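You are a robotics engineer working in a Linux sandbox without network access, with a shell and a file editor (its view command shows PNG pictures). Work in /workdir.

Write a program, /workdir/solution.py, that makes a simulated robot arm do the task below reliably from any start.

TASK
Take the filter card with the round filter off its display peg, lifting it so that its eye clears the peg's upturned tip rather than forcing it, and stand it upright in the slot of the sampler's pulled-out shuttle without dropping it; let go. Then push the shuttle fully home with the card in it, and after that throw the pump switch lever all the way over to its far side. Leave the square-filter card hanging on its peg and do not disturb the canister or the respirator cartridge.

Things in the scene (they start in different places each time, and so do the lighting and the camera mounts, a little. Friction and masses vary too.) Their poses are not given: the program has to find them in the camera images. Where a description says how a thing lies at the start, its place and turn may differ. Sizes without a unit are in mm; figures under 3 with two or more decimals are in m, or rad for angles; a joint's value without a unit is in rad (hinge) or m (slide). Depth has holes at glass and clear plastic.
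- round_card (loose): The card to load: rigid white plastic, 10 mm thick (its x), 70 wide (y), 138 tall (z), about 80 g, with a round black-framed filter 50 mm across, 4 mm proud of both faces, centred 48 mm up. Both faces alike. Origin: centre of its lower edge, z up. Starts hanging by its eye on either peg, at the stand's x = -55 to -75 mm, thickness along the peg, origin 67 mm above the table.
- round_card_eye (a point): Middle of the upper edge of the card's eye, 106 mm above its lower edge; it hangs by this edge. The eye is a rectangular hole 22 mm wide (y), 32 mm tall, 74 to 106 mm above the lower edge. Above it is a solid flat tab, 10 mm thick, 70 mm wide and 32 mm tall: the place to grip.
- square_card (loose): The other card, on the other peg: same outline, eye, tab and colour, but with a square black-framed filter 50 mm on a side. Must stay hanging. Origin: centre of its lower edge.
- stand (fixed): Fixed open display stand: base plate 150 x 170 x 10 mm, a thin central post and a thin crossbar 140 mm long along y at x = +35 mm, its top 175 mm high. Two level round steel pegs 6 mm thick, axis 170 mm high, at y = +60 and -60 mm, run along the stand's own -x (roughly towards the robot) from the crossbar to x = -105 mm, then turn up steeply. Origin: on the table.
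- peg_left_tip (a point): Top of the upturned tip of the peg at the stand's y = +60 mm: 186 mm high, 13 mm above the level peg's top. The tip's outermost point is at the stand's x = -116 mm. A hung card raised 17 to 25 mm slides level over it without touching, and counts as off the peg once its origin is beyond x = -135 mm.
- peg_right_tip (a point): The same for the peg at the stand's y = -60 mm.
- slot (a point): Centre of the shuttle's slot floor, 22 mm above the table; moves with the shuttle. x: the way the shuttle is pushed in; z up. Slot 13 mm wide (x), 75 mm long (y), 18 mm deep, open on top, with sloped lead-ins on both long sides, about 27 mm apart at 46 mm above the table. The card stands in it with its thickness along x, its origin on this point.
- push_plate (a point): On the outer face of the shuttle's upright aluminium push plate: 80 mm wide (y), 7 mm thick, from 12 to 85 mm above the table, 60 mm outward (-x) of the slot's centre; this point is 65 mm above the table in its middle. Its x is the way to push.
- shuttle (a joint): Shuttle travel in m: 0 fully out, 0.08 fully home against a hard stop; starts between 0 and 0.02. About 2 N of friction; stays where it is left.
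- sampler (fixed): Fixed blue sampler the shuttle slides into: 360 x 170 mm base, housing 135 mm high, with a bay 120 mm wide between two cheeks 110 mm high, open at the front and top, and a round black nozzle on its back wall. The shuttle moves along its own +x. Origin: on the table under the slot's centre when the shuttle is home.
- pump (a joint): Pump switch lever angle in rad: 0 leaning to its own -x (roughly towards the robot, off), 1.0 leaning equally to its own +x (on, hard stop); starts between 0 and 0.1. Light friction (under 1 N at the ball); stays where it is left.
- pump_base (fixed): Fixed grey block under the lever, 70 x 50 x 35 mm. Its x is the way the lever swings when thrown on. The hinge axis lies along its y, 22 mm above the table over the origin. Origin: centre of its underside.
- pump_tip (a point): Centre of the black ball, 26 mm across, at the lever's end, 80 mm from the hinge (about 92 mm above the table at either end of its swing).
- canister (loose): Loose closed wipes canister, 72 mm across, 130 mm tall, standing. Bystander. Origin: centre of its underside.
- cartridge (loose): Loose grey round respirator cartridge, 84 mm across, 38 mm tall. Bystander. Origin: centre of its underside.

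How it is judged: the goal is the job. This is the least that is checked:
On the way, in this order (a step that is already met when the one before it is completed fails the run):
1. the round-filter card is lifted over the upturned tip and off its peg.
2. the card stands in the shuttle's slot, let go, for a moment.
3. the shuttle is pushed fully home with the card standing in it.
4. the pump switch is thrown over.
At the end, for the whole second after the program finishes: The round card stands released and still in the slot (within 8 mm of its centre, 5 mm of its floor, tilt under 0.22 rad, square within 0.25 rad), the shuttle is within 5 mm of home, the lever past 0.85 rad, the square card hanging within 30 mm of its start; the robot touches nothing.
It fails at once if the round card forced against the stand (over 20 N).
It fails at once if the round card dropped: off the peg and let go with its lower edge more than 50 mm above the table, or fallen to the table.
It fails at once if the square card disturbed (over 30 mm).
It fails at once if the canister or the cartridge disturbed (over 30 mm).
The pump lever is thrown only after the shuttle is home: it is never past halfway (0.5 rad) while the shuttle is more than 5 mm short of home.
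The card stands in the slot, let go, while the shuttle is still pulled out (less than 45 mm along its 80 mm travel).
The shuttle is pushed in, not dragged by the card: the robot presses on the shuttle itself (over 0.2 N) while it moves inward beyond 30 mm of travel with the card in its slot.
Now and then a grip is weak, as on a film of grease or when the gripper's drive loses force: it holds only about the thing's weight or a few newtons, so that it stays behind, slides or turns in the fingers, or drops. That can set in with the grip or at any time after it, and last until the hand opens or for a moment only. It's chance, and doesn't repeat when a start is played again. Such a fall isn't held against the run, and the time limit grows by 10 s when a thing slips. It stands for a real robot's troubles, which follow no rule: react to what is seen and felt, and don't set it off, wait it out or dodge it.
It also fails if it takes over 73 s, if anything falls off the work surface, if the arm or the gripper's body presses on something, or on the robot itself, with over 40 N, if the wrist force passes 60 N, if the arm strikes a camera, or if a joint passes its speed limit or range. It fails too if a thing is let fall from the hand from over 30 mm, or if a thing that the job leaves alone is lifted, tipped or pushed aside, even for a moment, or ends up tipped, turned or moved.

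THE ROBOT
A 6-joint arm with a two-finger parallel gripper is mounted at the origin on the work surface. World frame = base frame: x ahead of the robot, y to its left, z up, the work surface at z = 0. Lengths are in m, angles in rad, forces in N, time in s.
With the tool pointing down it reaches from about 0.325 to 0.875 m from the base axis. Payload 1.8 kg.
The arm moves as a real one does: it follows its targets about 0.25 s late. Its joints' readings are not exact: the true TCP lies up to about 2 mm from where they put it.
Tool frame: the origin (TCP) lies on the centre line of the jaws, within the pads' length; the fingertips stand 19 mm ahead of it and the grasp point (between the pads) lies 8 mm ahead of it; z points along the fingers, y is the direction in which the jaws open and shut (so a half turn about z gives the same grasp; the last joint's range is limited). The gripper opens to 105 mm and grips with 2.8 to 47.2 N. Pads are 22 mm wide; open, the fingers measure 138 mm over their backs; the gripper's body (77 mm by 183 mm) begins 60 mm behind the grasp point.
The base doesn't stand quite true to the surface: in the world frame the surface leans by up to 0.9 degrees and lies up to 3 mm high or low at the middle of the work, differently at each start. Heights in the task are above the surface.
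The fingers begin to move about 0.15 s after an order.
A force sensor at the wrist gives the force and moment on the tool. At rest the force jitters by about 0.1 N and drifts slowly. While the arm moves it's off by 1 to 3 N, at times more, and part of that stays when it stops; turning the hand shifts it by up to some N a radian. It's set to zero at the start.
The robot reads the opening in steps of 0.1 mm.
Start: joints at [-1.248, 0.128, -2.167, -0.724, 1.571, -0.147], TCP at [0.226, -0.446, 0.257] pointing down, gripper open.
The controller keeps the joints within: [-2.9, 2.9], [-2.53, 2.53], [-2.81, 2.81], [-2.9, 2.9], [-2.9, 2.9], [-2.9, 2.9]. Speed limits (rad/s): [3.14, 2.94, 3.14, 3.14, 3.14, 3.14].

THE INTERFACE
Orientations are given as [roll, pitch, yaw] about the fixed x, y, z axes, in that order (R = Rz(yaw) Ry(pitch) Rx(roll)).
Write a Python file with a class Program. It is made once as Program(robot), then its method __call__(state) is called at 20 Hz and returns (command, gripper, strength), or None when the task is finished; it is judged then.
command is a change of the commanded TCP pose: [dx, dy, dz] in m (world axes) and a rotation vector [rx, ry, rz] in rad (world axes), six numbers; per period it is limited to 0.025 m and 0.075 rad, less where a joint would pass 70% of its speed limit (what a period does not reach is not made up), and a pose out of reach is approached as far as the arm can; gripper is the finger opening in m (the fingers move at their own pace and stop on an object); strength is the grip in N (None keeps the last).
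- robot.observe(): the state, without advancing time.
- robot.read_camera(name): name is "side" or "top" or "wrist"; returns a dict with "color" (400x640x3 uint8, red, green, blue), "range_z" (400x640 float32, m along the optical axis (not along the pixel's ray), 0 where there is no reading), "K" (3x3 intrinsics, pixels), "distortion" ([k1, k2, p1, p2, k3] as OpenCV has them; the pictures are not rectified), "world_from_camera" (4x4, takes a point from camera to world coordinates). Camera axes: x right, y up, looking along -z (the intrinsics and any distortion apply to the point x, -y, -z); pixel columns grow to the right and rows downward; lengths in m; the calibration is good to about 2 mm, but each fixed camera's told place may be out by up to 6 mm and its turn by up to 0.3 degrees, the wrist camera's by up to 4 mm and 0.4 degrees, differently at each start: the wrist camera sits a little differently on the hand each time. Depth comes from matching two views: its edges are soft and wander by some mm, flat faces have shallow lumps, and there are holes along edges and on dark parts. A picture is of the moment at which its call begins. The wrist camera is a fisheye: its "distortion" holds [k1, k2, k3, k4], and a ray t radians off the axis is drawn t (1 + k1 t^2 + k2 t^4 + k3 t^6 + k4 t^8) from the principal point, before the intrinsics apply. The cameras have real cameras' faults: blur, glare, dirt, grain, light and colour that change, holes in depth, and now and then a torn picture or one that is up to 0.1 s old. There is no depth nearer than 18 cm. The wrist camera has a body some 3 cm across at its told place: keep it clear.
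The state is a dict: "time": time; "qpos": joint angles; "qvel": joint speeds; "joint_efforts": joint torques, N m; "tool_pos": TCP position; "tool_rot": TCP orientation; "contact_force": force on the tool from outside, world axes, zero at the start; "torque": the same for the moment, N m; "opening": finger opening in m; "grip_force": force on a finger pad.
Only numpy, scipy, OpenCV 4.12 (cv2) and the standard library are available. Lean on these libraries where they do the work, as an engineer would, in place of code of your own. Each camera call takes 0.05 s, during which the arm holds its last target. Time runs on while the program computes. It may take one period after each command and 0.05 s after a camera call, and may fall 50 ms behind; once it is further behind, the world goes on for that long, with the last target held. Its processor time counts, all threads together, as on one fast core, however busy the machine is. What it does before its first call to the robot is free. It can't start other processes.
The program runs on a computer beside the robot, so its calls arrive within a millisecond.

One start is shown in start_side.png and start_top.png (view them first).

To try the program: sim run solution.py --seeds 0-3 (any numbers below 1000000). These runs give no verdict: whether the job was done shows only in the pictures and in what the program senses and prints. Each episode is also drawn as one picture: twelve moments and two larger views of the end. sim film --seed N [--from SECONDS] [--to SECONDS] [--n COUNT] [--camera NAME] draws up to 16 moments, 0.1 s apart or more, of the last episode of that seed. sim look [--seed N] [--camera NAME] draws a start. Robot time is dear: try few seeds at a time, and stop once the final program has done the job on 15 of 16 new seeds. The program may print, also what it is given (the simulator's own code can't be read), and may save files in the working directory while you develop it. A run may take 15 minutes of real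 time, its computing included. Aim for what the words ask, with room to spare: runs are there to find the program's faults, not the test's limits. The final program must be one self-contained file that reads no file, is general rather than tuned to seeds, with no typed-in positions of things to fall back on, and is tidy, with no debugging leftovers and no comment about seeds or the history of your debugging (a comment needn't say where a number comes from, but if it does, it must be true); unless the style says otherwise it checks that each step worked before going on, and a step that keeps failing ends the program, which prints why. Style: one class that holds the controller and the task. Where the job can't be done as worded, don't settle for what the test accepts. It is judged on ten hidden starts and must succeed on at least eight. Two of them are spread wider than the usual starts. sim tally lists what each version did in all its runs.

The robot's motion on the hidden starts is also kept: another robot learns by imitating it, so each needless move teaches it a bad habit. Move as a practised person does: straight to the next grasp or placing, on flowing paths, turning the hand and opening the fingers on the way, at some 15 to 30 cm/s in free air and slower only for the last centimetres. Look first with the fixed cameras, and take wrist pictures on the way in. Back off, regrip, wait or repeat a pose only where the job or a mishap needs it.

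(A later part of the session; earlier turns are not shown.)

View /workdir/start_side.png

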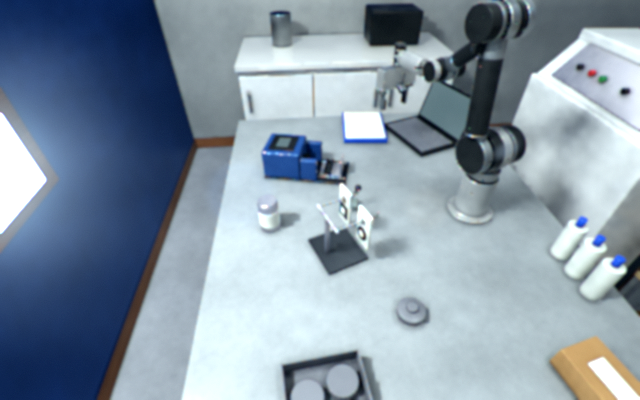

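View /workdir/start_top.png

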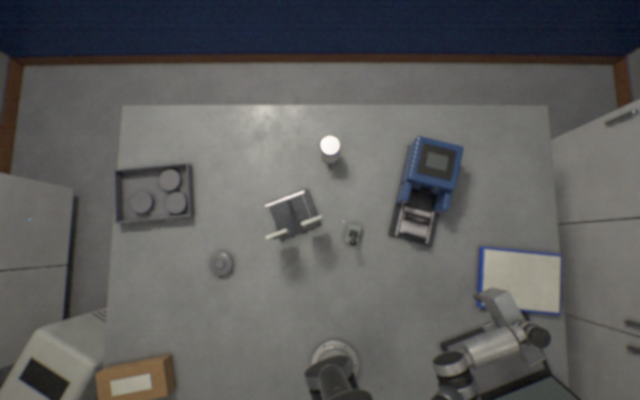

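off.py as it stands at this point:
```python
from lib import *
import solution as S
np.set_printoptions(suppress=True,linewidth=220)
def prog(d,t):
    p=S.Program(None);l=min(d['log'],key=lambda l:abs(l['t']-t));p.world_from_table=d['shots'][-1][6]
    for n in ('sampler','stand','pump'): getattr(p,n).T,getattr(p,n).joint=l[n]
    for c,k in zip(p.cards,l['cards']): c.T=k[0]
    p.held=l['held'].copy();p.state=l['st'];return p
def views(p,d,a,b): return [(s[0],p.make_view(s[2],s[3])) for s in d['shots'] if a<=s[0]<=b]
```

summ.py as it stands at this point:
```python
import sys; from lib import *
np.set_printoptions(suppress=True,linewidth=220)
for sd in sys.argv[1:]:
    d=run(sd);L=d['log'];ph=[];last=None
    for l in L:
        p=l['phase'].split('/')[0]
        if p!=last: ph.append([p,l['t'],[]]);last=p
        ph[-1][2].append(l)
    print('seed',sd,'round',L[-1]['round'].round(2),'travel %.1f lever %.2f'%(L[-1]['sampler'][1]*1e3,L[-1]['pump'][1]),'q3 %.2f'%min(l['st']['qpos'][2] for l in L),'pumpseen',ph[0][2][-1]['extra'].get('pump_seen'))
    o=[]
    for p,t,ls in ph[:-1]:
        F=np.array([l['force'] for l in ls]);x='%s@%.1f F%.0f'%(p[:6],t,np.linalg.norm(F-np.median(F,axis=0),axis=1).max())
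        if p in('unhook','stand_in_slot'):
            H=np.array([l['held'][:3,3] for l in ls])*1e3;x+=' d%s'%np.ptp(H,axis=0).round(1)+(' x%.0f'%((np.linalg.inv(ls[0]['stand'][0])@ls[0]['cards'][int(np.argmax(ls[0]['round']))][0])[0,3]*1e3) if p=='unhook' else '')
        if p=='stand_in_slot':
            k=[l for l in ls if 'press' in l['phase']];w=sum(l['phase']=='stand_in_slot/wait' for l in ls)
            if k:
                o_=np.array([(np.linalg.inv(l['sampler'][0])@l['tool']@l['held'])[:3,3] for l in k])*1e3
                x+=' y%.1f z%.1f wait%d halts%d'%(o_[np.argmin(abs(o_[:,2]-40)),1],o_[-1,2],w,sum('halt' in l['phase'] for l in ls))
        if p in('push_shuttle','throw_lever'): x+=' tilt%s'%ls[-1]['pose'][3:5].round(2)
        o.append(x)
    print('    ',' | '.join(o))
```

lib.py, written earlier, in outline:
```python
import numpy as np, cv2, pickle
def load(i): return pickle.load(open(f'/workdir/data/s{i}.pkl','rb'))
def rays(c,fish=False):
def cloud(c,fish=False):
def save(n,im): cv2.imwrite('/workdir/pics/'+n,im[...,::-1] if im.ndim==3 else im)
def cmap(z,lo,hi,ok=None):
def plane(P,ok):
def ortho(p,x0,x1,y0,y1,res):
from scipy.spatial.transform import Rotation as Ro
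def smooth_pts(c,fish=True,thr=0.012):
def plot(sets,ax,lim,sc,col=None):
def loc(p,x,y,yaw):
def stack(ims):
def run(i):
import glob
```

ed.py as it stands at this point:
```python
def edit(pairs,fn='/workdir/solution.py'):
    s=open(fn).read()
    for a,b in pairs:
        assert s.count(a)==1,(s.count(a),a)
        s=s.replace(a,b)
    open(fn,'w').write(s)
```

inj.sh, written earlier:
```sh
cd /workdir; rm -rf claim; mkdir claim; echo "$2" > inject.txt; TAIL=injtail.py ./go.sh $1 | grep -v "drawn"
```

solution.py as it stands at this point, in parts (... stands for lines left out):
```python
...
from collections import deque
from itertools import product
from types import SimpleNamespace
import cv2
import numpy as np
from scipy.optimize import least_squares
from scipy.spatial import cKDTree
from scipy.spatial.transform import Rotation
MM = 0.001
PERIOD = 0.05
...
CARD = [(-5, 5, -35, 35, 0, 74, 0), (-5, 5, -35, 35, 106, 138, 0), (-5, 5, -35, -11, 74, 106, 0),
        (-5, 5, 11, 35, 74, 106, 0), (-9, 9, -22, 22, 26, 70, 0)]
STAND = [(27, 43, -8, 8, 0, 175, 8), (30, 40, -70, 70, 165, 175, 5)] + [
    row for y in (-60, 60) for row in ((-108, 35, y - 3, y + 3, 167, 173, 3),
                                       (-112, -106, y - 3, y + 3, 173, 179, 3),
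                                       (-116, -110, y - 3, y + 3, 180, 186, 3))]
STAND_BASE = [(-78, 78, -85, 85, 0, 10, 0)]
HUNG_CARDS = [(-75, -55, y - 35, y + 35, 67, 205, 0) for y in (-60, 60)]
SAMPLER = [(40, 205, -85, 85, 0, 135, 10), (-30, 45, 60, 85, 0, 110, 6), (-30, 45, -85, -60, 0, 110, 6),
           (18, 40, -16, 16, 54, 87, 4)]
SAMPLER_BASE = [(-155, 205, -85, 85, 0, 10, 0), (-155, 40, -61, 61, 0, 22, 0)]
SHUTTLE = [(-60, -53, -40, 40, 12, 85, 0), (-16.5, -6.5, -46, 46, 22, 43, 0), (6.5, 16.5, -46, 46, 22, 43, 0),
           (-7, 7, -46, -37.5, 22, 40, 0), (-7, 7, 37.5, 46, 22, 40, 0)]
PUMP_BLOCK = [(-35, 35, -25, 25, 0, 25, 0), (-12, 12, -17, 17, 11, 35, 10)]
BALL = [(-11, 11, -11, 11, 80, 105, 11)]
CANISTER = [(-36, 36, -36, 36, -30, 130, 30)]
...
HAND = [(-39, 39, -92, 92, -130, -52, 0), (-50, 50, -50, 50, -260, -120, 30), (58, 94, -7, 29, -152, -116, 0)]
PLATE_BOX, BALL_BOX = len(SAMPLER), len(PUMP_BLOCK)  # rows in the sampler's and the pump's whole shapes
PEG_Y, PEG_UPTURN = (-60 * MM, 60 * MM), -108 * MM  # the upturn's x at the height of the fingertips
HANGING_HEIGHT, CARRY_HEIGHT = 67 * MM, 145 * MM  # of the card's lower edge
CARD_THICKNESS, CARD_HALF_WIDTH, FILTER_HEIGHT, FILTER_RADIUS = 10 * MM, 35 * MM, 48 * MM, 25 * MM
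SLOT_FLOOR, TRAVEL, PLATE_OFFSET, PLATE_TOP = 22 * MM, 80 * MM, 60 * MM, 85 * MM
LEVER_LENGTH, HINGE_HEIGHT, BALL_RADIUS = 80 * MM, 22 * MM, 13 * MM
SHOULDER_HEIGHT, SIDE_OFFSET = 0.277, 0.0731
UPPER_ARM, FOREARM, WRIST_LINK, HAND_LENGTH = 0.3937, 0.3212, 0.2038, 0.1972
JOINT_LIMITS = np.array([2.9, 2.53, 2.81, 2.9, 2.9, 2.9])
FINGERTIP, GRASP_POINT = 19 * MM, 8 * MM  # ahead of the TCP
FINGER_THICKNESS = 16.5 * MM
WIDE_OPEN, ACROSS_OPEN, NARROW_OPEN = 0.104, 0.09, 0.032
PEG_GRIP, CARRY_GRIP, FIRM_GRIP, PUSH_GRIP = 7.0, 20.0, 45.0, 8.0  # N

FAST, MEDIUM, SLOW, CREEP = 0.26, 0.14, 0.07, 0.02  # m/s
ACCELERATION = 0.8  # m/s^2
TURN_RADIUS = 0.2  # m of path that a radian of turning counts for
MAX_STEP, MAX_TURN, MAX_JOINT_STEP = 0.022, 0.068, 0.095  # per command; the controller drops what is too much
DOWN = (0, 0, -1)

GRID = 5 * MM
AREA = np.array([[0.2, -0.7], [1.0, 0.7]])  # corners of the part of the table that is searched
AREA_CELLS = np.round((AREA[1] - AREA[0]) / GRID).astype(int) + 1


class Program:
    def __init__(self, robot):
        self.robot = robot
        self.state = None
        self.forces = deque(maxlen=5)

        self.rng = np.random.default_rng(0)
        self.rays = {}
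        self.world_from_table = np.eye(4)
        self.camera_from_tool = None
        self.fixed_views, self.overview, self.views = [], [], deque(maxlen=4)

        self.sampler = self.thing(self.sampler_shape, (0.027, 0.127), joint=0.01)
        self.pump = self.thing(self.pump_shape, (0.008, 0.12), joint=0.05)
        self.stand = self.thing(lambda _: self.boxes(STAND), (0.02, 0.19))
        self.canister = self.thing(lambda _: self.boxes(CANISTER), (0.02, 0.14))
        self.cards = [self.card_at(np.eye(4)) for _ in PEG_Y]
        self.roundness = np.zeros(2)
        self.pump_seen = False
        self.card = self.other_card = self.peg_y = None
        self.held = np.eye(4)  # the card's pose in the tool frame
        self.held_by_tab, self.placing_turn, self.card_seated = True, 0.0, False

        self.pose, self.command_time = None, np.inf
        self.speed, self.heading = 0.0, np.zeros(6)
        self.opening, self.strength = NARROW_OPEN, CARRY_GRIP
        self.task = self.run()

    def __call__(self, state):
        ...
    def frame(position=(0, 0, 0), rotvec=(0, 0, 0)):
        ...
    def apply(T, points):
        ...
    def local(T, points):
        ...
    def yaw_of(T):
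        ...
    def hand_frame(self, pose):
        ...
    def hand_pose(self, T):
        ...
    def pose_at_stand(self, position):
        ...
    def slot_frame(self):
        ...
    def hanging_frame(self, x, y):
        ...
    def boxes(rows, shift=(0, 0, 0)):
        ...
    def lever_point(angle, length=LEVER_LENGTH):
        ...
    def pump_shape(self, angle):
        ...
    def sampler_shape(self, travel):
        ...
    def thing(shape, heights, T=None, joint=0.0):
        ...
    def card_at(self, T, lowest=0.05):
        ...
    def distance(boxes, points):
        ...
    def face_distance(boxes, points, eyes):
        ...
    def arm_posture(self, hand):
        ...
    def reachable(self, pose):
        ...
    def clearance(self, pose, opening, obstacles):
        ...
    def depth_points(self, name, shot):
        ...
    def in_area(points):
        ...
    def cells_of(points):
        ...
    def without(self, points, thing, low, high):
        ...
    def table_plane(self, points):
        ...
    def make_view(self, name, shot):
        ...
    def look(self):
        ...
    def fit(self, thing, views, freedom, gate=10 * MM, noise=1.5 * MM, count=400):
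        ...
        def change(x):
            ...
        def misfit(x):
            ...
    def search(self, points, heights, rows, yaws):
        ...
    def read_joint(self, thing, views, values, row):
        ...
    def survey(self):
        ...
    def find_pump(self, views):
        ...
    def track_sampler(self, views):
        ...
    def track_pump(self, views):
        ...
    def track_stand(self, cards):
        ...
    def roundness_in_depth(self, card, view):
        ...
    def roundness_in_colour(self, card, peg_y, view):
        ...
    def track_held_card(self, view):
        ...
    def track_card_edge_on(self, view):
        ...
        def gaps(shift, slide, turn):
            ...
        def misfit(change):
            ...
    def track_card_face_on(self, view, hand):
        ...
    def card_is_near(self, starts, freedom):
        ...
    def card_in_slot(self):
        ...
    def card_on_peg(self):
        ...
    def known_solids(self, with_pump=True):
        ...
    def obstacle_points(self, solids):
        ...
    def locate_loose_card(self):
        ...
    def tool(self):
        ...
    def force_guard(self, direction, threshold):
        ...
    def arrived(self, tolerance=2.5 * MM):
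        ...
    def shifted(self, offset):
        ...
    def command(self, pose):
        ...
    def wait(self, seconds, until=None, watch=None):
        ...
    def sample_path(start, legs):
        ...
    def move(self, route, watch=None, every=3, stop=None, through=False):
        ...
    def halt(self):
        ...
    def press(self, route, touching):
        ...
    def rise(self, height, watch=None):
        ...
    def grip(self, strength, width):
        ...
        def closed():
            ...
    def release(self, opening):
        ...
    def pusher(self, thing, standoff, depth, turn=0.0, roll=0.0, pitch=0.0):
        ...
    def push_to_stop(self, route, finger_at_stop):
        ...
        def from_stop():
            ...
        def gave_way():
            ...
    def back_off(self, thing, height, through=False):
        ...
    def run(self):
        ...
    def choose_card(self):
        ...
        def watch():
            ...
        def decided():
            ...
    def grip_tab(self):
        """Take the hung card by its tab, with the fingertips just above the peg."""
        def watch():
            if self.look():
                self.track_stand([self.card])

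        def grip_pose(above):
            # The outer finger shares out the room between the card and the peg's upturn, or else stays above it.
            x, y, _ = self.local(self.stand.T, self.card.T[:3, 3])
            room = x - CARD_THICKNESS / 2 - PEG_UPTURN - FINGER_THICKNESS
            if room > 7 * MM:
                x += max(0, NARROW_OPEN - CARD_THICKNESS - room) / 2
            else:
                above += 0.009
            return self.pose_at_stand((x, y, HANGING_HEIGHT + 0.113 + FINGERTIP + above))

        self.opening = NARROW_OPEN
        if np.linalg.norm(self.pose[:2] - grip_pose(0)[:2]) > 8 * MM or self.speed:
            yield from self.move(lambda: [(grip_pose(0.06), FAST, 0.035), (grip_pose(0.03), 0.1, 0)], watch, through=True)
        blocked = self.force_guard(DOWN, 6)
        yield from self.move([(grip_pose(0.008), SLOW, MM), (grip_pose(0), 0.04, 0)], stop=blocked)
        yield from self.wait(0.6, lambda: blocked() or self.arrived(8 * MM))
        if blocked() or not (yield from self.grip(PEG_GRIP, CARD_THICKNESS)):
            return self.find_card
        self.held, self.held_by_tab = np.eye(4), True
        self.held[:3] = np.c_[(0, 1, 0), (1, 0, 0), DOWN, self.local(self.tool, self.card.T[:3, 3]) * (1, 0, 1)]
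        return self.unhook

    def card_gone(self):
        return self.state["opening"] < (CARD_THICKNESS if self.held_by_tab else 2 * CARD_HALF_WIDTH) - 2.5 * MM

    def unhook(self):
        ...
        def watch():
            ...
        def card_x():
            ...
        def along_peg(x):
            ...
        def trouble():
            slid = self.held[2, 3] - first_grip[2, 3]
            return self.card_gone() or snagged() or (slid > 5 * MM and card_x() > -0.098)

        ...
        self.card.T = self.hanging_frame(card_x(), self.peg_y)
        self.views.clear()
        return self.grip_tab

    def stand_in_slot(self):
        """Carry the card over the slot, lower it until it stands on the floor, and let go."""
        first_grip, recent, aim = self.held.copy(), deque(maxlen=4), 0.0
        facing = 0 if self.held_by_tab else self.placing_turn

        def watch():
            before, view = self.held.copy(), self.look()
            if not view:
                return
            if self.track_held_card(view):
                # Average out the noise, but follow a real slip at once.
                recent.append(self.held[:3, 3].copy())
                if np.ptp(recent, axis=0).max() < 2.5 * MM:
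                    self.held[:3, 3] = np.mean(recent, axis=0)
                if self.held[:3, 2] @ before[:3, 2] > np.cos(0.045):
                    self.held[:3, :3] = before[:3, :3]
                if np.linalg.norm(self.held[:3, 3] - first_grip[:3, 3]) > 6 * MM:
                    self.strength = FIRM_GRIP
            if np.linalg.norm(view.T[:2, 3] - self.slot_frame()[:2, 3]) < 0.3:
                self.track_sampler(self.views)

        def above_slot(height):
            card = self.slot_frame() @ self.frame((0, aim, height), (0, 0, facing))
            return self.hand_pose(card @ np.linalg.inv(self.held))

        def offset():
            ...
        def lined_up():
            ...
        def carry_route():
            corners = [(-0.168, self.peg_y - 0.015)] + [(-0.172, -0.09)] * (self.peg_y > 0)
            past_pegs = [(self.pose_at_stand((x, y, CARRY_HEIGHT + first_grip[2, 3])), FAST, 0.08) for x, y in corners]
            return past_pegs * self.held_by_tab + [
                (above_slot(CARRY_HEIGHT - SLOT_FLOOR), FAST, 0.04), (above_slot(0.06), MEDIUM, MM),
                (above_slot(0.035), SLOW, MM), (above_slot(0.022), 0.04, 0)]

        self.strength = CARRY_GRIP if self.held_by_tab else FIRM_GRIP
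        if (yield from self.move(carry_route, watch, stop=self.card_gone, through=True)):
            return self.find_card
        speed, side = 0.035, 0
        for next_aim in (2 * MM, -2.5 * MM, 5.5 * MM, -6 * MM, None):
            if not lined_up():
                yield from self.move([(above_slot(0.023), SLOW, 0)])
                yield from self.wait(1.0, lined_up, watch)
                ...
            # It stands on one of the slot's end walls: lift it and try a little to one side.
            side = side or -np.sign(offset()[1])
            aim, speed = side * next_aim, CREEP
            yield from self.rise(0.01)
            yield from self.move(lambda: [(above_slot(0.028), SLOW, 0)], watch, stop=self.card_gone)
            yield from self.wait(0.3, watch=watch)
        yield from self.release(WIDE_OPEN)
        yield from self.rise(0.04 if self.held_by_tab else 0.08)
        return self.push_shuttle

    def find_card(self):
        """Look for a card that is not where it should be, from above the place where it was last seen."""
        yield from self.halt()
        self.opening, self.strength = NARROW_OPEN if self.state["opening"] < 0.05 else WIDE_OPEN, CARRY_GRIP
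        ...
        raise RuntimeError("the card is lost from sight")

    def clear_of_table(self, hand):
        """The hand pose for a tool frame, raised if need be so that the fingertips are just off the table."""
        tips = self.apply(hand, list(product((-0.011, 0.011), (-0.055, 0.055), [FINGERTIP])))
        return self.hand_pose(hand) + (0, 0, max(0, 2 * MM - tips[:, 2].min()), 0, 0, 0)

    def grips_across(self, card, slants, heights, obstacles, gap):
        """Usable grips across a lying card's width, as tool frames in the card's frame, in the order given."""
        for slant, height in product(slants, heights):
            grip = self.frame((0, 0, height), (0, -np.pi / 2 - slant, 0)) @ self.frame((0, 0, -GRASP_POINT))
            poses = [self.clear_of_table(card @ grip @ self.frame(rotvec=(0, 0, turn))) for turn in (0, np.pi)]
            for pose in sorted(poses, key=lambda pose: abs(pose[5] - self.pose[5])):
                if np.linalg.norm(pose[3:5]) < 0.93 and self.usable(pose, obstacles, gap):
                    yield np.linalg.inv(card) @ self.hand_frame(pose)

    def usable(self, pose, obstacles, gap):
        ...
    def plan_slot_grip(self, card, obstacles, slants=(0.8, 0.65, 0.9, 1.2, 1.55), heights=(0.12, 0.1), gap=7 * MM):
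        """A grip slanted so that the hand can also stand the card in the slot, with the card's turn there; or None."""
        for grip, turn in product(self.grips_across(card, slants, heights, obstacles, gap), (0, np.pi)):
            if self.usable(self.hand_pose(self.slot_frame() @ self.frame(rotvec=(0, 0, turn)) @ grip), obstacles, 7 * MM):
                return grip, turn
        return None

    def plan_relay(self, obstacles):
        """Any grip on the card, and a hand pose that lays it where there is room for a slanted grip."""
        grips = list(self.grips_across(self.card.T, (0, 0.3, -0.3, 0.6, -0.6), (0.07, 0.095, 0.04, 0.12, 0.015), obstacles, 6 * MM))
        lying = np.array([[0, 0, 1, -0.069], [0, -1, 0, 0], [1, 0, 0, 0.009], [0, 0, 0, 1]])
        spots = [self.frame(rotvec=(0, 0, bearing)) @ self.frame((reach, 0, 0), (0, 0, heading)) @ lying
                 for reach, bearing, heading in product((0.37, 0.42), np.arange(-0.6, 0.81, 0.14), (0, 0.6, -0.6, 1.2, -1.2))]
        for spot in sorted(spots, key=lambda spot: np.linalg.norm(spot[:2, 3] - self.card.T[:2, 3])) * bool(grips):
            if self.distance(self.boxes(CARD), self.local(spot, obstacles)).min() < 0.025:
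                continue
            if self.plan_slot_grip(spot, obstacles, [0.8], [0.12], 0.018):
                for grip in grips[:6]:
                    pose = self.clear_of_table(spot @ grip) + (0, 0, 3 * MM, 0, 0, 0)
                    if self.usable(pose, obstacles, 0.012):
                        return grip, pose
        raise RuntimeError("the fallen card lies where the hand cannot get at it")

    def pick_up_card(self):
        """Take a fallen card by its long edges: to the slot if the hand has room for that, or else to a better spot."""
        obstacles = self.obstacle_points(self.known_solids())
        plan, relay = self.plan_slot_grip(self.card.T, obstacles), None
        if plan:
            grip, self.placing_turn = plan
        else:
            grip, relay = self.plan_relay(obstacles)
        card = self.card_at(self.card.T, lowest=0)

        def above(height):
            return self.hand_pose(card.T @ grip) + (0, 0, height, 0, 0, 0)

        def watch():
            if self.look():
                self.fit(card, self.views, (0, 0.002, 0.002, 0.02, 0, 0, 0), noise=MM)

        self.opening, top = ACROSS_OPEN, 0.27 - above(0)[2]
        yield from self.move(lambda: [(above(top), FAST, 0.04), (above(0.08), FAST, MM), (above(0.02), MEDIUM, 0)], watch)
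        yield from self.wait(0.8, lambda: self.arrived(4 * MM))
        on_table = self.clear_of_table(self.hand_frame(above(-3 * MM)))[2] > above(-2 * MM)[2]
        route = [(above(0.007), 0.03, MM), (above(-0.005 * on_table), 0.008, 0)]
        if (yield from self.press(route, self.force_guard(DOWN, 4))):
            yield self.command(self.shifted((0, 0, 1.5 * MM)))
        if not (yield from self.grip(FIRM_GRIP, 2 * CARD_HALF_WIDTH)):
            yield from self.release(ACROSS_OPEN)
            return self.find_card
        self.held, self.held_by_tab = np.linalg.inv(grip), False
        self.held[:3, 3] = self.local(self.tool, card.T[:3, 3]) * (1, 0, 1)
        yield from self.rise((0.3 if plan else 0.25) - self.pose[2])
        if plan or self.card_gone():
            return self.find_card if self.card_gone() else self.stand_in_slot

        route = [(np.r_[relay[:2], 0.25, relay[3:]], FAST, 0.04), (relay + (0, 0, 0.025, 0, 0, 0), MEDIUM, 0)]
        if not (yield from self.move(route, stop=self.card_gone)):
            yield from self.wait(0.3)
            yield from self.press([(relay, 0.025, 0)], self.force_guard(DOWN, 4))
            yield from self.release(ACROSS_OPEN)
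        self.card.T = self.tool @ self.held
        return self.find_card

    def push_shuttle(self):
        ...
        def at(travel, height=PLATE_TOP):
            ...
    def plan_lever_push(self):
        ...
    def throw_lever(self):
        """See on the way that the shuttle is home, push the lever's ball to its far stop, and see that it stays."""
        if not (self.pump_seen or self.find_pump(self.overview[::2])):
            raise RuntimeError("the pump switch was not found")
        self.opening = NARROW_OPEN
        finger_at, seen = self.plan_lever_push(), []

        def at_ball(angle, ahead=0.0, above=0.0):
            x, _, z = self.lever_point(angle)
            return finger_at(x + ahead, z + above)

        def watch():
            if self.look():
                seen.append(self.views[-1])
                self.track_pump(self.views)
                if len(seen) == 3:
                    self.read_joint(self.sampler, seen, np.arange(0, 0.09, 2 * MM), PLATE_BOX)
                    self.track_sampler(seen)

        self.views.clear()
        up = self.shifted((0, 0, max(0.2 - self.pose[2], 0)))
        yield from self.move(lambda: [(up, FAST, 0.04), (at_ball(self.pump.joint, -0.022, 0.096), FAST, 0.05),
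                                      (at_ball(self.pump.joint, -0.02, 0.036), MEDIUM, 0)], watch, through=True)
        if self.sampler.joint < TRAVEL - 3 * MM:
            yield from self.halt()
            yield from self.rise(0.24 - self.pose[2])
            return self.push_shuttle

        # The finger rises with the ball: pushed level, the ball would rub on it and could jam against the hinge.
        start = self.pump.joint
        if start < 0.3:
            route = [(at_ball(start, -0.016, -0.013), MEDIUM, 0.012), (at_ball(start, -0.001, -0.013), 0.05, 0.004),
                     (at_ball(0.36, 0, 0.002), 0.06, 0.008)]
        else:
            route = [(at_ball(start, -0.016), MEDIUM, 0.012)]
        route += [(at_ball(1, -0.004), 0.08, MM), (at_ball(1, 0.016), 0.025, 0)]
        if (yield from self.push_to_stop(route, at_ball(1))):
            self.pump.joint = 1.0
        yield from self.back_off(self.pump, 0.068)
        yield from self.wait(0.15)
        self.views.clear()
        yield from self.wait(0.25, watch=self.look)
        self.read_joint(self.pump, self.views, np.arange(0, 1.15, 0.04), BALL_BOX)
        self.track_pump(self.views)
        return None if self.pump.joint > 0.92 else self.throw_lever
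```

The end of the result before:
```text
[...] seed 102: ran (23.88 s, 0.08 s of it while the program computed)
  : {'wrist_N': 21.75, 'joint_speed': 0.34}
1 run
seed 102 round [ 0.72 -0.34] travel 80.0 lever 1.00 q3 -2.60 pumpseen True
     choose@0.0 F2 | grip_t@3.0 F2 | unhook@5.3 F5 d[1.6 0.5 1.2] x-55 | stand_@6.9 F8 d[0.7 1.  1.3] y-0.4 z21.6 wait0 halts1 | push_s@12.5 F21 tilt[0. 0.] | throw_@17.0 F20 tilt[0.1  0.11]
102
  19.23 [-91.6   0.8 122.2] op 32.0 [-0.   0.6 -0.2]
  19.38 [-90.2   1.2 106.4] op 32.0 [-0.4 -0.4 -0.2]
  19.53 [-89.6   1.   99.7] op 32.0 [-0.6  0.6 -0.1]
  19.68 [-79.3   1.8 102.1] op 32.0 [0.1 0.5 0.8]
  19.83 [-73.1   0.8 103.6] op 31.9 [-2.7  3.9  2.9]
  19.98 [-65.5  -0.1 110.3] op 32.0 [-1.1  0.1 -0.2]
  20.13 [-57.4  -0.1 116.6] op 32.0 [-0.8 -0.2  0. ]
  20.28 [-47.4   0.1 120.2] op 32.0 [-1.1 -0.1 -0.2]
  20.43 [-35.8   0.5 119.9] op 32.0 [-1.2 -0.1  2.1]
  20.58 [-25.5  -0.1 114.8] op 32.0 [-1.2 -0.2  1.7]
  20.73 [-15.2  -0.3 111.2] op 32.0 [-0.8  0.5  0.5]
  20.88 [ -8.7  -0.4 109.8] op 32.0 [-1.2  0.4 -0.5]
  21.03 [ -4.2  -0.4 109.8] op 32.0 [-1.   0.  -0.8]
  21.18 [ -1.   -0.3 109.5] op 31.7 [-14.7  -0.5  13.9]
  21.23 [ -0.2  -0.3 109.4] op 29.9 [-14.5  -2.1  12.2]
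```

```bash
cd /workdir && cat inject.txt; tail -25 injtail.py; cat > w.py <<'E'
from off import *
class R:
    def __init__(s,d): s.d=d
    def read_camera(s,n): return s.d[n][0]
for i in range(20):
    p=S.Program(R(load(i)));assert p.survey();p.other_card=p.cards[0];p.card=p.cards[1];p.pose=np.r_[0.4,0,0.27,0,0,1.57];p.opening=0.032;p.sampler.joint=.08
    f=p.plan_lever_push();ob=p.obstacle_points(p.known_solids(False))
    print(i,[round(p.clearance(f(x,h),.032,ob)*1e3) for x,h in ((-0.06, 0.082), (-0.037, 0.082), (0, 0.098), (0.05, 0.09))])
E
python3 w.py; python3 - <<'E'
import re
s=open('/workdir/solution.py').read()
for n in set(re.findall(r'\b[A-Z][A-Z_]{2,}\b',s))|set(re.findall(r'def (\w+)',s))|set(re.findall(r'self\.(\w+)',s))|{'deque','product','cKDTree'}:
    if len(re.findall(r'\b'+n+r'\b',s))<2: print('once',n)
print(max(map(len,s.splitlines())))
E
```

```text
unhook 1.0 0.5 0.013;unhook 1.0 0.5 0.013
        s.put('shots',(s.state['time'],s.phase,name,shot,s.state,None if v is None else v.T,s.world_from_table)); return v
    def __call__(s, st):
        try: c=super().__call__(st)
        except Exception: print(traceback.format_exc()); c=None
        s.phase=s.stack()
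        f=lambda t:(t.T.copy(),t.joint)
        if hasattr(s,'pose'):
            s.put('log',dict(t=st['time'],phase=s.phase,st=st,pose=s.pose.copy(),tool=s.tool,force=st['contact_force'],extra={k:getattr(s,k,None) for k in ('strength','pump_seen')},op=s.opening,sampler=f(s.sampler),stand=f(s.stand),pump=f(s.pump),cards=[f(k) for k in s.cards],round=s.roundness.copy(),held=getattr(s,'held',np.eye(4)).copy()))
        if c is None:
            s.put('end',{n:s.robot.read_camera(n) for n in ('top','side','wrist')})
        return c
Dev = Program
class Program(Dev):
    def __init__(s, robot):
        super().__init__(robot); s.t0=None
        for i,l in enumerate(open('/workdir/inject.txt').read().split(';')):
            try: os.mkdir('/workdir/claim/%d'%i)
            except OSError: continue
            l=l.split(); s.inj=(l[0],)+tuple(map(float,l[1:])); print('INJECT',s.inj); break
    def __call__(s, st):
        c=super().__call__(st)
        ph,delay,dur,op=s.inj
        if s.t0 is None and ph in s.phase: s.t0=st['time']
        if c is not None and s.t0 is not None and delay<=st['time']-s.t0<delay+dur: c=(c[0],max(op,c[1]),c[2])
        return c
0 [40, 40, 40, 40]
1 [40, 40, 40, 40]
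2 [40, 40, 40, 40]
3 [40, 40, 40, 40]
4 [40, 40, 40, 40]
5 [40, 40, 40, 32]
6 [26, 24, 34, 28]
7 [23, 40, 40, 40]
8 [40, 40, 40, 40]
9 [18, 25, 28, 40]
10 [22, 22, 37, 37]
11 [40, 40, 40, 40]
12 [40, 35, 32, 28]
13 [40, 40, 40, 40]
14 [40, 40, 40, 11]
15 [40, 40, 40, 26]
16 [40, 40, 40, 40]
17 [40, 40, 40, 19]
18 [40, 40, 40, 40]
19 [40, 40, 40, 32]
once __call__
once TM_CCOEFF_NORMED
once BORDER_CONSTANT
once TCP
once INTER_LINEAR
once __init__
132
```

```bash
cd /workdir && ./inj.sh 29 "unhook 1.0 0.5 0.013"; python3 summ.py 29; python3 - <<'E'
from lib import *
np.set_printoptions(suppress=True,linewidth=220,precision=1)
d=run(29);ls=[l for l in d['log'] if l['phase'].startswith('unhook')]
for l in d['log']:
    if ls[0]['t']+0.9<l['t']<ls[0]['t']+4 and round(l['t']*20)%2==0:
        T=np.linalg.inv(l['stand'][0])@l['tool']@l['held']
        print('%.2f'%l['t'],l['phase'][-22:],T[:3,3]*1e3,'op %.1f'%(l['st']['opening']*1e3),l['stand'][0][:3,:3].T@l['force'])
E
```

```text
seed 29: ran (28.75 s, 0.15 s of it while the program computed)
  : {'wrist_N': 22.72, 'joint_speed': 0.28}
    INJECT ('unhook', 1.0, 0.5, 0.013)
1 run
seed 29 round [ 0.79 -0.2 ] travel 79.7 lever 1.00 q3 -2.61 pumpseen True
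     choose@0.0 F4 | grip_t@2.0 F5 | unhook@5.0 F4 d[ 0.8  0.8 12.2] x-75 | stand_@6.5 F11 d[0. 0. 0.] | find_c@6.7 F2 | grip_t@8.8 F2 | unhook@11.2 F7 d[10.6  0.5  1.1] x-42 | stand_@12.9 F11 d[0.9 0.6 1.1] y-0.3 z22.4 wait0 halts1 | push_s@17.8 F19 tilt[0. 0.] | throw_@22.1 F22 tilt[0. 0.]
6.00 unhook/move [-91.2 -60.3  87.6] op 10.0 [-6.9 -3.2 -0.9]
6.10 unhook/move [-99.  -60.4  88. ] op 10.0 [-6.9 -2.7 -0.9]
6.30 unhook/move [-115.7  -61.1   76.1] op 13.0 [-6.6 -2.9 -0.5]
6.40 unhook/move [-123.3  -61.2   76.5] op 13.0 [-3.4 -3.2  0.2]
6.50 stand_in_slot/move [-126.8  -61.2   80. ] op 13.2 [15.3 -3.   1.2]
6.60 stand_in_slot/move [-134.5  -61.5   80.9] op 13.2 [ 2.  -2.   7.1]
6.70 find_card/halt [-147.   -61.6   79.1] op 3.2 [-6.7 -1.7 -0.2]
6.80 find_card/rise/move [-153.5  -61.9   81.2] op 0.5 [-7.3 -3.  -0.2]
6.90 find_card/rise/move [-155.3  -61.9   82. ] op 0.5 [-7.3 -2.7 -0.9]
7.00 find_card/rise/move [-154.1  -61.9   83.8] op 12.2 [-6.7 -2.9  0.1]
7.10 find_card/rise/move [-152.3  -61.9   87.4] op 28.1 [-6.6 -2.9 -0.5]
7.20 find_card/rise/move [-151.5  -61.9   95.6] op 31.6 [-6.3 -3.1 -0.4]
7.30 find_card/move [-150.2  -62.   106.1] op 31.9 [-7.2 -2.6 -0.1]
7.40 find_card/move [-149.   -62.   114.2] op 32.0 [-6.  -2.4  0.9]
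7.50 find_card/move [-149.9  -62.1  118.7] op 32.0 [-6.8 -3.4 -0.1]
7.60 find_card/move [-153.4  -65.5  122.7] op 32.0 [-5.8 -2.5  0.5]
7.70 find_card/move [-167.4  -75.8  122.3] op 32.0 [-7.8 -4.7  0.1]
7.80 find_card/move [-183.3  -88.7  123.3] op 32.0 [-7.9 -4.2  1.1]
7.90 find_card/move [-198.8 -101.6  124.8] op 32.0 [-6.4 -2.9  0. ]
8.00 find_card/move [-212.1 -112.9  126.2] op 32.0 [-5.7 -3.5 -0.5]
8.10 find_card/wait [-222.7 -121.9  127. ] op 32.0 [-6.1 -2.9  0.4]
8.20 find_card/wait [-230.5 -128.8  126.9] op 32.0 [-7.  -3.4  0.1]
8.30 find_card/wait [-234.4 -133.   126.7] op 32.0 [-6.7 -3.5 -0.2]
8.40 find_card/wait [-236.5 -134.9  125.8] op 32.0 [-6.6 -3.3 -0.2]
8.50 find_card/wait [-237.5 -135.7  125.3] op 32.0 [-6.9 -3.  -0.2]
8.60 find_card/wait [-237.8 -136.1  125.2] op 32.0 [-6.7 -2.5 -0.3]
```

```bash
cd /workdir && python3 - <<'E'
from lib import *
np.set_printoptions(suppress=True,linewidth=220,precision=1)
d=run(29)
for l in d['log']:
    if 5.85<l['t']<6.75:
        T=np.linalg.inv(l['stand'][0])@l['tool']@l['held']
        print('%.2f'%l['t'],l['phase'][-22:],T[:3,3]*1e3,'op %.1f %.1f'%(l['st']['opening']*1e3,l['st']['grip_force']),l['extra']['strength'],l['stand'][0][:3,:3].T@l['force'],l['held'][:3,3]*1e3)
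print([s[0] for s in d['shots'] if 5.5<s[0]<7])
E
```

```text
5.95 unhook/move [-87.2 -61.1  87.8] op 10.0 7.0 7.0 [-5.9 -2.4 -0.6] [ -0.4   0.2 133. ]
6.00 unhook/move [-91.2 -60.3  87.6] op 10.0 7.0 7.0 [-6.9 -3.2 -0.9] [  0.3   0.3 133.5]
6.10 unhook/move [-99.  -60.4  88. ] op 10.0 7.0 7.0 [-6.9 -2.7 -0.9] [  0.3   0.3 133.5]
6.15 unhook/move [-103.   -60.9   76.3] op 11.9 0.0 7.0 [-6.8 -3.1 -0.5] [ -0.2   0.6 145.2]
6.25 unhook/move [-110.9  -61.    76.6] op 12.8 0.2 7.0 [-6.2 -3.1 -0.2] [ -0.2   0.6 145.2]
6.30 unhook/move [-115.7  -61.1   76.1] op 13.0 0.1 7.0 [-6.6 -2.9 -0.5] [ -0.2   0.6 145.2]
6.40 unhook/move [-123.3  -61.2   76.5] op 13.0 0.9 7.0 [-3.4 -3.2  0.2] [ -0.2   0.6 145.2]
6.45 stand_in_slot/move [-125.8  -61.2   77.8] op 13.2 5.1 20.0 [ 6.9 -3.3  1.1] [ -0.2   0.6 145.2]
6.50 stand_in_slot/move [-126.8  -61.2   80. ] op 13.2 7.7 20.0 [15.3 -3.   1.2] [ -0.2   0.6 145.2]
6.55 stand_in_slot/move [-128.5  -61.4   81.9] op 13.2 2.9 20.0 [-1.4 -3.5 13.4] [ -0.2   0.6 145.2]
6.60 stand_in_slot/move [-134.5  -61.5   80.9] op 13.2 4.2 20.0 [ 2.  -2.   7.1] [ -0.2   0.6 145.2]
6.70 find_card/halt [-147.   -61.6   79.1] op 3.2 0.0 20.0 [-6.7 -1.7 -0.2] [ -0.2   0.6 145.2]
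[5.55, 5.7, 5.85, 6.0, 6.15, 6.3, 6.6]
```

```bash
cd /workdir && python3 - <<'E'
from ed import edit
edit([
("card_x() > -0.098)","card_x() > -0.118)"),
("""        self.strength = CARRY_GRIP if self.held_by_tab else FIRM_GRIP
        if (yield""","""        if (yield"""),
("""            before, view = self.held.copy(), self.look()
""","""            self.strength = max(self.strength, CARRY_GRIP)  # by the first look the card is clear of the peg
            before, view = self.held.copy(), self.look()
"""),
])
E
./inj.sh 29,27 "unhook 1.0 0.5 0.013;unhook 1.1 0.3 0.013"; python3 summ.py 29 27; python3 - <<'E'
from lib import *
np.set_printoptions(suppress=True,linewidth=220,precision=1)
for sd in (29,27):
  d=run(sd);ls=[l for l in d['log'] if l['phase'].startswith('unhook')]
  for l in d['log']:
    if ls[0]['t']+1.0<l['t']<ls[0]['t']+2.3:
        T=np.linalg.inv(l['stand'][0])@l['tool']@l['held']
        print('%.2f'%l['t'],l['phase'][-22:],T[:3,3]*1e3,'op %.1f'%(l['st']['opening']*1e3),l['stand'][0][:3,:3].T@(l['force']-ls[12]['force']))
E
```

```text
seed 29: ran (28.37 s, 0.23 s of it while the program computed)
  : {'wrist_N': 20.97, 'joint_speed': 0.28}
    INJECT ('unhook', 1.0, 0.5, 0.013)
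seed 27: ran (10.01 s, 0.21 s of it while the program computed)
  : {'wrist_N': 4.42, 'joint_speed': 0.24}
    INJECT ('unhook', 1.1, 0.3, 0.013)
    Stopped at 8.4 s: the fallen card lies where the hand cannot get at it
2 run
seed 29 round [ 0.79 -0.19] travel 80.1 lever 1.00 q3 -2.61 pumpseen True
     choose@0.0 F3 | grip_t@2.1 F5 | unhook@5.0 F3 d[ 1.3  0.7 12.2] x-75 | find_c@6.8 F3 | grip_t@9.0 F2 | unhook@11.1 F6 d[5.6 0.6 0.8] x-80 | stand_@12.6 F11 d[0.5 1.  1.2] y-0.3 z22.3 wait0 halts1 | push_s@17.4 F18 tilt[0. 0.] | throw_@21.7 F22 tilt[0. 0.]
seed 27 round [ 0.71 -0.08] travel 5.8 lever -0.01 q3 -2.54 pumpseen True
     choose@0.0 F3 | grip_t@1.8 F4 | unhook@4.6 F6 d[1.9 2.2 7.8] x-66 | find_c@6.3 F2
6.08 unhook/move [-91.  -60.8  87.6] op 10.0 [-0.1  1.1  0. ]
6.17 unhook/move [-98.9 -60.9  88. ] op 10.0 [ 0.3  0.3 -0. ]
6.22 unhook/halt [-103.5  -60.9   76.4] op 11.9 [-0.2  0.7  0.6]
6.33 unhook/move [-111.4  -61.1   76.7] op 12.8 [0.7 0.5 0.5]
6.38 unhook/move [-116.1  -61.1   76.2] op 13.0 [-0.2  0.4  0.1]
6.42 unhook/move [-116.8  -61.1   77.4] op 13.0 [0.9 0.2 1.9]
6.47 unhook/move [-114.7  -61.    78.4] op 13.0 [-1.5 -0.7 -0.3]
6.53 unhook/move [-108.7  -60.8   80.8] op 13.0 [-0.2  0.6  1.6]
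6.58 unhook/move [-103.   -60.6   81.6] op 13.0 [0.5 0.7 1.5]
6.62 unhook/move [-98.4 -60.4  80.7] op 13.0 [-0.1  0.3  0.5]
6.67 unhook/move [-94.7 -60.2  79.1] op 13.0 [-0.1  1.   0.5]
6.72 unhook/move [-91.2 -60.1  77.7] op 8.9 [0.  1.1 0.2]
6.78 find_card/halt [-87.5 -59.9  77. ] op 4.0 [-1.3  0.3  3.1]
6.83 find_card/rise/move [-83.7 -59.8  76.9] op 3.1 [0.  0.8 1.3]
6.88 find_card/rise/move [-81.1 -59.7  76.7] op 1.8 [0.9 0.5 1.1]
6.92 find_card/rise/move [-80.3 -59.7  76.4] op 1.8 [1.3 0.5 3.9]
6.97 find_card/rise/move [-80.4 -59.7  76.4] op 1.8 [0.3 0.2 2. ]
7.03 find_card/rise/move [-81.  -59.7  77. ] op 5.9 [0.  0.4 0.4]
7.08 find_card/rise/move [-82.7 -59.8  78.5] op 13.6 [-0.1  0.4  0.5]
7.12 find_card/rise/move [-84.4 -59.9  81.6] op 22.4 [0.1 0.8 0.1]
7.17 find_card/rise/move [-86.5 -60.   85.8] op 28.7 [0.7 0.2 0.1]
7.22 find_card/rise/move [-89.3 -60.2  90.1] op 30.8 [-0.9  0.5  0.5]
7.28 find_card/rise/move [-90.9 -60.3  95.3] op 31.6 [-0.4  0.4  0.4]
5.69 unhook/move [-85.9 -58.1  86.2] op 10.0 [ 0.1 -0.5  0.1]
5.79 unhook/move [-93.3 -57.7  86.8] op 10.0 [-0.5 -0.4  0.3]
5.84 unhook/move [-97.8 -57.9  86.8] op 10.0 [-0.2 -1.1  0.4]
5.94 unhook/move [-106.   -57.5   86.9] op 10.0 [0.4 0.5 1. ]
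5.99 unhook/halt [-110.2  -58.    79.6] op 11.9 [-0.2  0.4  1.2]
6.09 unhook/move [-118.3  -58.9   79.8] op 12.8 [-1.   0.3  1. ]
6.14 unhook/move [-122.5  -59.2   79.7] op 13.0 [-1.6 -0.1  0.5]
6.19 unhook/move [-122.8  -59.3   80.9] op 13.0 [ 0.3 -0.4  2.8]
6.24 unhook/move [-121.6  -59.4   81.2] op 13.0 [-1.1 -0.2  1.7]
6.29 unhook/move [-116.5  -59.7   82.4] op 8.9 [-1.3  0.2  1.5]
6.34 find_card/halt [-109.8  -60.1   83.4] op 3.2 [0.3 0.2 1.6]
6.39 find_card/rise/move [-104.2  -60.5   83.2] op 1.1 [-0.1 -0.3  1.4]
6.44 find_card/rise/move [-100.5  -60.7   81.8] op 0.5 [0.2 0.1 0.8]
6.49 find_card/rise/move [-100.6  -60.7   80. ] op 0.5 [ 0.8 -0.2  0.4]
6.54 find_card/rise/move [-102.4  -60.6   79.5] op 0.5 [0.2 0.3 0.5]
6.59 find_card/rise/move [-103.5  -60.5   81.3] op 4.6 [-0.3  0.5  0.6]
6.64 find_card/rise/move [-104.9  -60.4   84.6] op 12.2 [-0.7  0.4  0.7]
6.69 find_card/rise/move [-107.3  -60.2   88.4] op 21.1 [-0.3  0.3  0.9]
6.74 find_card/rise/move [-110.7  -60.    92. ] op 28.1 [-0.7 -0.6  0.6]
6.79 find_card/rise/move [-113.   -59.8   96.3] op 30.6 [-0.3 -0.1  0.1]
6.84 find_card/move [-113.4  -59.8  101.8] op 31.6 [-0.8  0.4  0.3]
6.89 find_card/move [-113.1  -59.7  107.2] op 31.8 [0.4 0.3 0.8]
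```

```bash
cd /workdir && python3 - <<'E'
from lib import *
import cv2
d=run(27);S=[s for s in d['shots'] if s[2]=='wrist' and s[0]>5.9]
print([s[0] for s in S])
ims=[S[0][3]['color'],S[-1][3]['color'],d['end']['side']['color'],d['end']['top']['color']]
cv2.imwrite('pics/a.png',np.vstack([np.hstack(ims[:2]),np.hstack(ims[2:])])[:,:,::-1])
E
```

View /workdir/pics/a.png

```text
[5.9917, 8.2417, 8.3417, 8.4417]
Traceback (most recent call last):
  File "<stdin>", line 5, in <module>
TypeError: list indices must be integers or slices, not str
```

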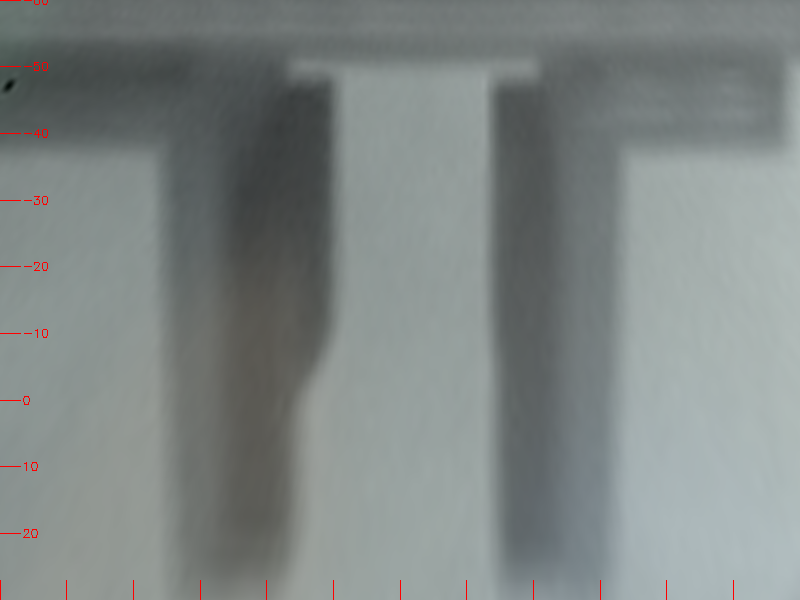

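```bash
cd /workdir && python3 - <<'E'
from lib import *
import cv2
d=run(27);S=[s for s in d['shots'] if s[2]=='wrist' and s[0]>5.9];e=d['end'][0]
ims=[S[0][3]['color'],S[-1][3]['color'],e['side']['color'],e['top']['color']]
cv2.imwrite('pics/a.png',np.vstack([np.hstack(ims[:2]),np.hstack(ims[2:])])[:,:,::-1])
E
```

View /workdir/pics/a.png

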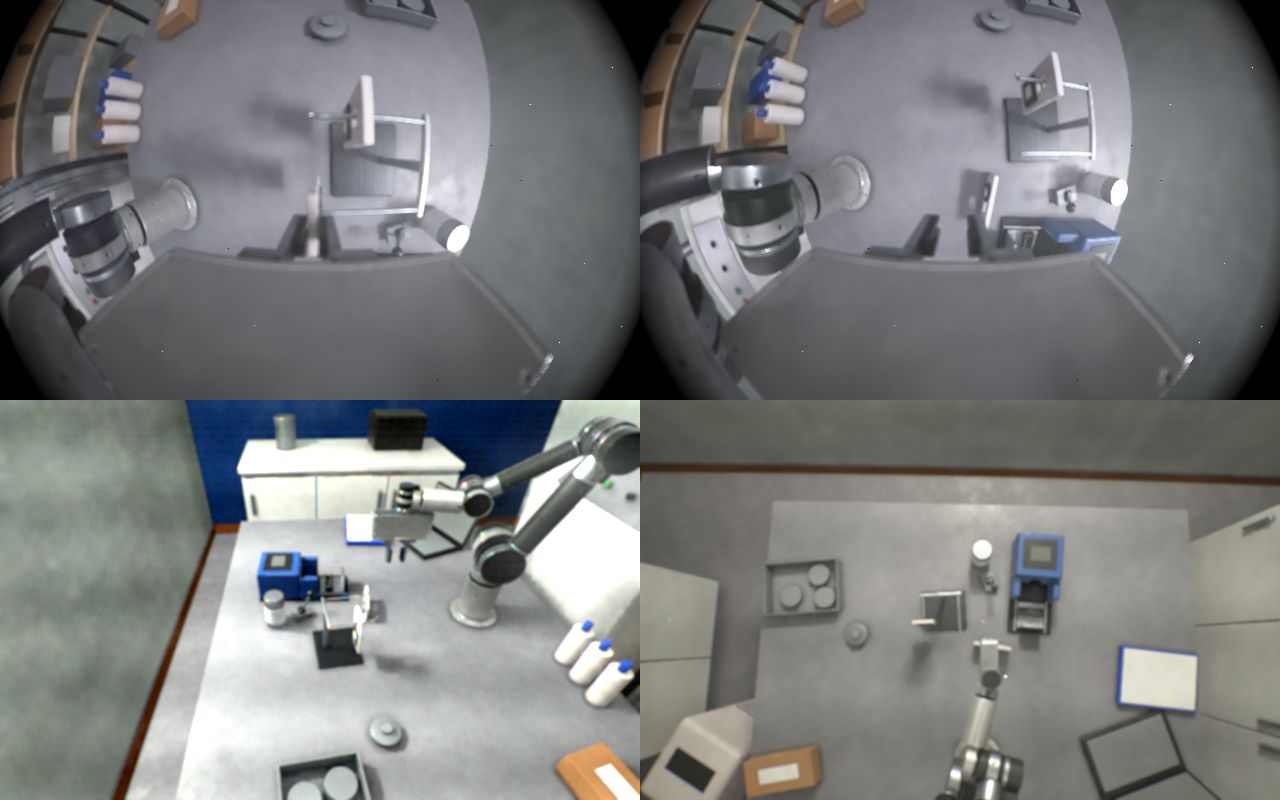

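```bash
cd /workdir && cp solution.py keep1.py && python3 - <<'E'
from ed import edit
edit([
("""        self.held_by_tab, self.placing_turn, self.card_seated = True, 0.0, False
""","""        self.held_by_tab, self.from_peg, self.placing_turn, self.card_seated = True, True, 0.0, False
"""),
("""DOWN = (0, 0, -1)
""","""DOWN = (0, 0, -1)
TAB_GRIP = np.array([[0, 1, 0, 0], [1, 0, 0, 0], [0, 0, -1, 0], [0, 0, 0, 1.0]])  # the hand's axes on an upright card
"""),
("""        self.held, self.held_by_tab = np.eye(4), True
        self.held[:3] = np.c_[(0, 1, 0), (1, 0, 0), DOWN, self.local(self.tool, self.card.T[:3, 3]) * (1, 0, 1)]
        return self.unhook

    def card_gone(self):
        return self.state["opening"] < (CARD_THICKNESS if self.held_by_tab else 2 * CARD_HALF_WIDTH) - 2.5 * MM
""","""        self.held, self.from_peg, self.placing_turn = np.linalg.inv(TAB_GRIP), True, 0.0
        self.held[:3, 3] = self.local(self.tool, self.card.T[:3, 3]) * (1, 0, 1)
        return self.unhook

    def grip_width(self):
        return CARD_THICKNESS if self.held_by_tab else 2 * CARD_HALF_WIDTH

    def card_gone(self):
        return self.state["opening"] < self.grip_width() - 2.5 * MM
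"""),
("""        self.opening = NARROW_OPEN
        if np.linalg.norm(self.pose[:2] - grip_pose""","""        self.opening, self.held_by_tab = NARROW_OPEN, True
        if np.linalg.norm(self.pose[:2] - grip_pose"""),
("self.grip(PEG_GRIP, CARD_THICKNESS)","self.grip(PEG_GRIP, self.grip_width())"),
("self.grip(FIRM_GRIP, 2 * CARD_HALF_WIDTH)","self.grip(FIRM_GRIP, self.grip_width())"),
("""        facing = 0 if self.held_by_tab else self.placing_turn
""",""),
("(0, 0, facing)","(0, 0, self.placing_turn)"),
("past_pegs * self.held_by_tab","past_pegs * self.from_peg"),
("0.04 if self.held_by_tab else 0.08","0.04 if self.from_peg else 0.08"),
('''    def grips_across(self, card, slants, heights, obstacles, gap):
        """Usable grips across a lying card's width, as tool frames in the card's frame, in the order given."""
        for slant, height in product(slants, heights):
            grip = self.frame((0, 0, height), (0, -np.pi / 2 - slant, 0)) @ self.frame((0, 0, -GRASP_POINT))
''','''    def grips_on(self, card, slants, heights, obstacles, gap):
        """Usable grips on a fallen card, as tool frames in the card's frame, in the order given.

        A lying card is taken across its width, one that stands on a long edge by its two faces.
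        """
        up = np.sign(card[2, 1])
        for slant, height in product(slants, heights):
            if self.held_by_tab:
                grip = self.frame((0, up * 0.018, height), (up * (slant - np.pi / 2), 0, 0)) @ TAB_GRIP
            else:
                grip = self.frame((0, 0, height), (0, -np.pi / 2 - slant, 0))
            grip = grip @ self.frame((0, 0, -GRASP_POINT))
'''),
("product(self.grips_across(card,","product(self.grips_on(card,"),
("""        grips = list(self.grips_across(self.card.T, (0, 0.3, -0.3, 0.6, -0.6), (0.07, 0.095, 0.04, 0.12, 0.015), obstacles, 6 * MM))
""","""        slants, heights = (0, 0.3, -0.3, 0.6, -0.6), (0.07, 0.095, 0.04, 0.12, 0.015)
        grips = [] if self.held_by_tab else list(self.grips_on(self.card.T, slants, heights, obstacles, 6 * MM))
"""),
('''"""Any grip on the card, and''','''"""Any grip on a lying card, and'''),
('''"""Take a fallen card by its long edges: to the slot if the hand has room for that, or else to a better spot."""
''','''"""Take a fallen card to the slot if the hand has room for that, or else to a better spot."""
        self.held_by_tab, self.from_peg = abs(self.card.T[2, 1]) > 0.85, False
'''),
("self.held, self.held_by_tab = np.linalg.inv(grip), False","self.held = np.linalg.inv(grip)"),
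("""                self.fit(card, self.views, (0, 0.002, 0.002, 0.02, 0, 0, 0), noise=MM)
""","""                freedom = (0.002, 0, 0.002, 0, 0.02, 0, 0) if self.held_by_tab else (0, 0.002, 0.002, 0.02, 0, 0, 0)
                self.fit(card, self.views, freedom, noise=MM)
"""),
])
E
cat > e.py <<'E'
from off import *
np.set_printoptions(precision=3)
d=run(27);p=prog(d,9);tr=int(np.argmax(d['log'][-1]['round']));p.card=p.cards[tr];p.other_card=p.cards[1-tr];p.pose=d['log'][-1]['pose']
p.fixed_views=[p.make_view(s[2],s[3]) for s in d['shots'][:2]]
print(p.card.T);ob=p.obstacle_points(p.known_solids());p.held_by_tab=True
pl=p.plan_slot_grip(p.card.T,ob);print(pl)
if pl: print(p.hand_pose(p.card.T@pl[0]),p.hand_pose(p.slot_frame()@p.frame(rotvec=(0,0,pl[1]))@pl[0]))
rng=np.random.default_rng(0);n=ok=0
for k in range(60):
    a=p.apply(p.stand.T,(-0.17,-0.05,0));b=p.slot_frame()[:3,3];c=a+(b-a)*rng.uniform(0,1)+rng.normal(0,0.04,3);h=rng.uniform(-np.pi,np.pi)
    up=np.array([np.cos(h),np.sin(h),0]);T=np.eye(4);T[:3]=np.c_[np.cross((0,0,1),up),(0,0,1),up,np.r_[c[:2],0.035]-0.069*up]
    if p.distance(p.boxes(S.CARD),p.local(T,ob)).min()<0.008: continue
    n+=1;ok+=bool(p.plan_slot_grip(T,ob))
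print(ok,n)
E
python3 e.py
```

```text
[[-0.988 -0.075 -0.136  0.431]
 [ 0.133  0.037 -0.99   0.027]
 [ 0.079 -0.997 -0.027  0.038]
 [ 0.     0.     0.     1.   ]]
None
10 21
```

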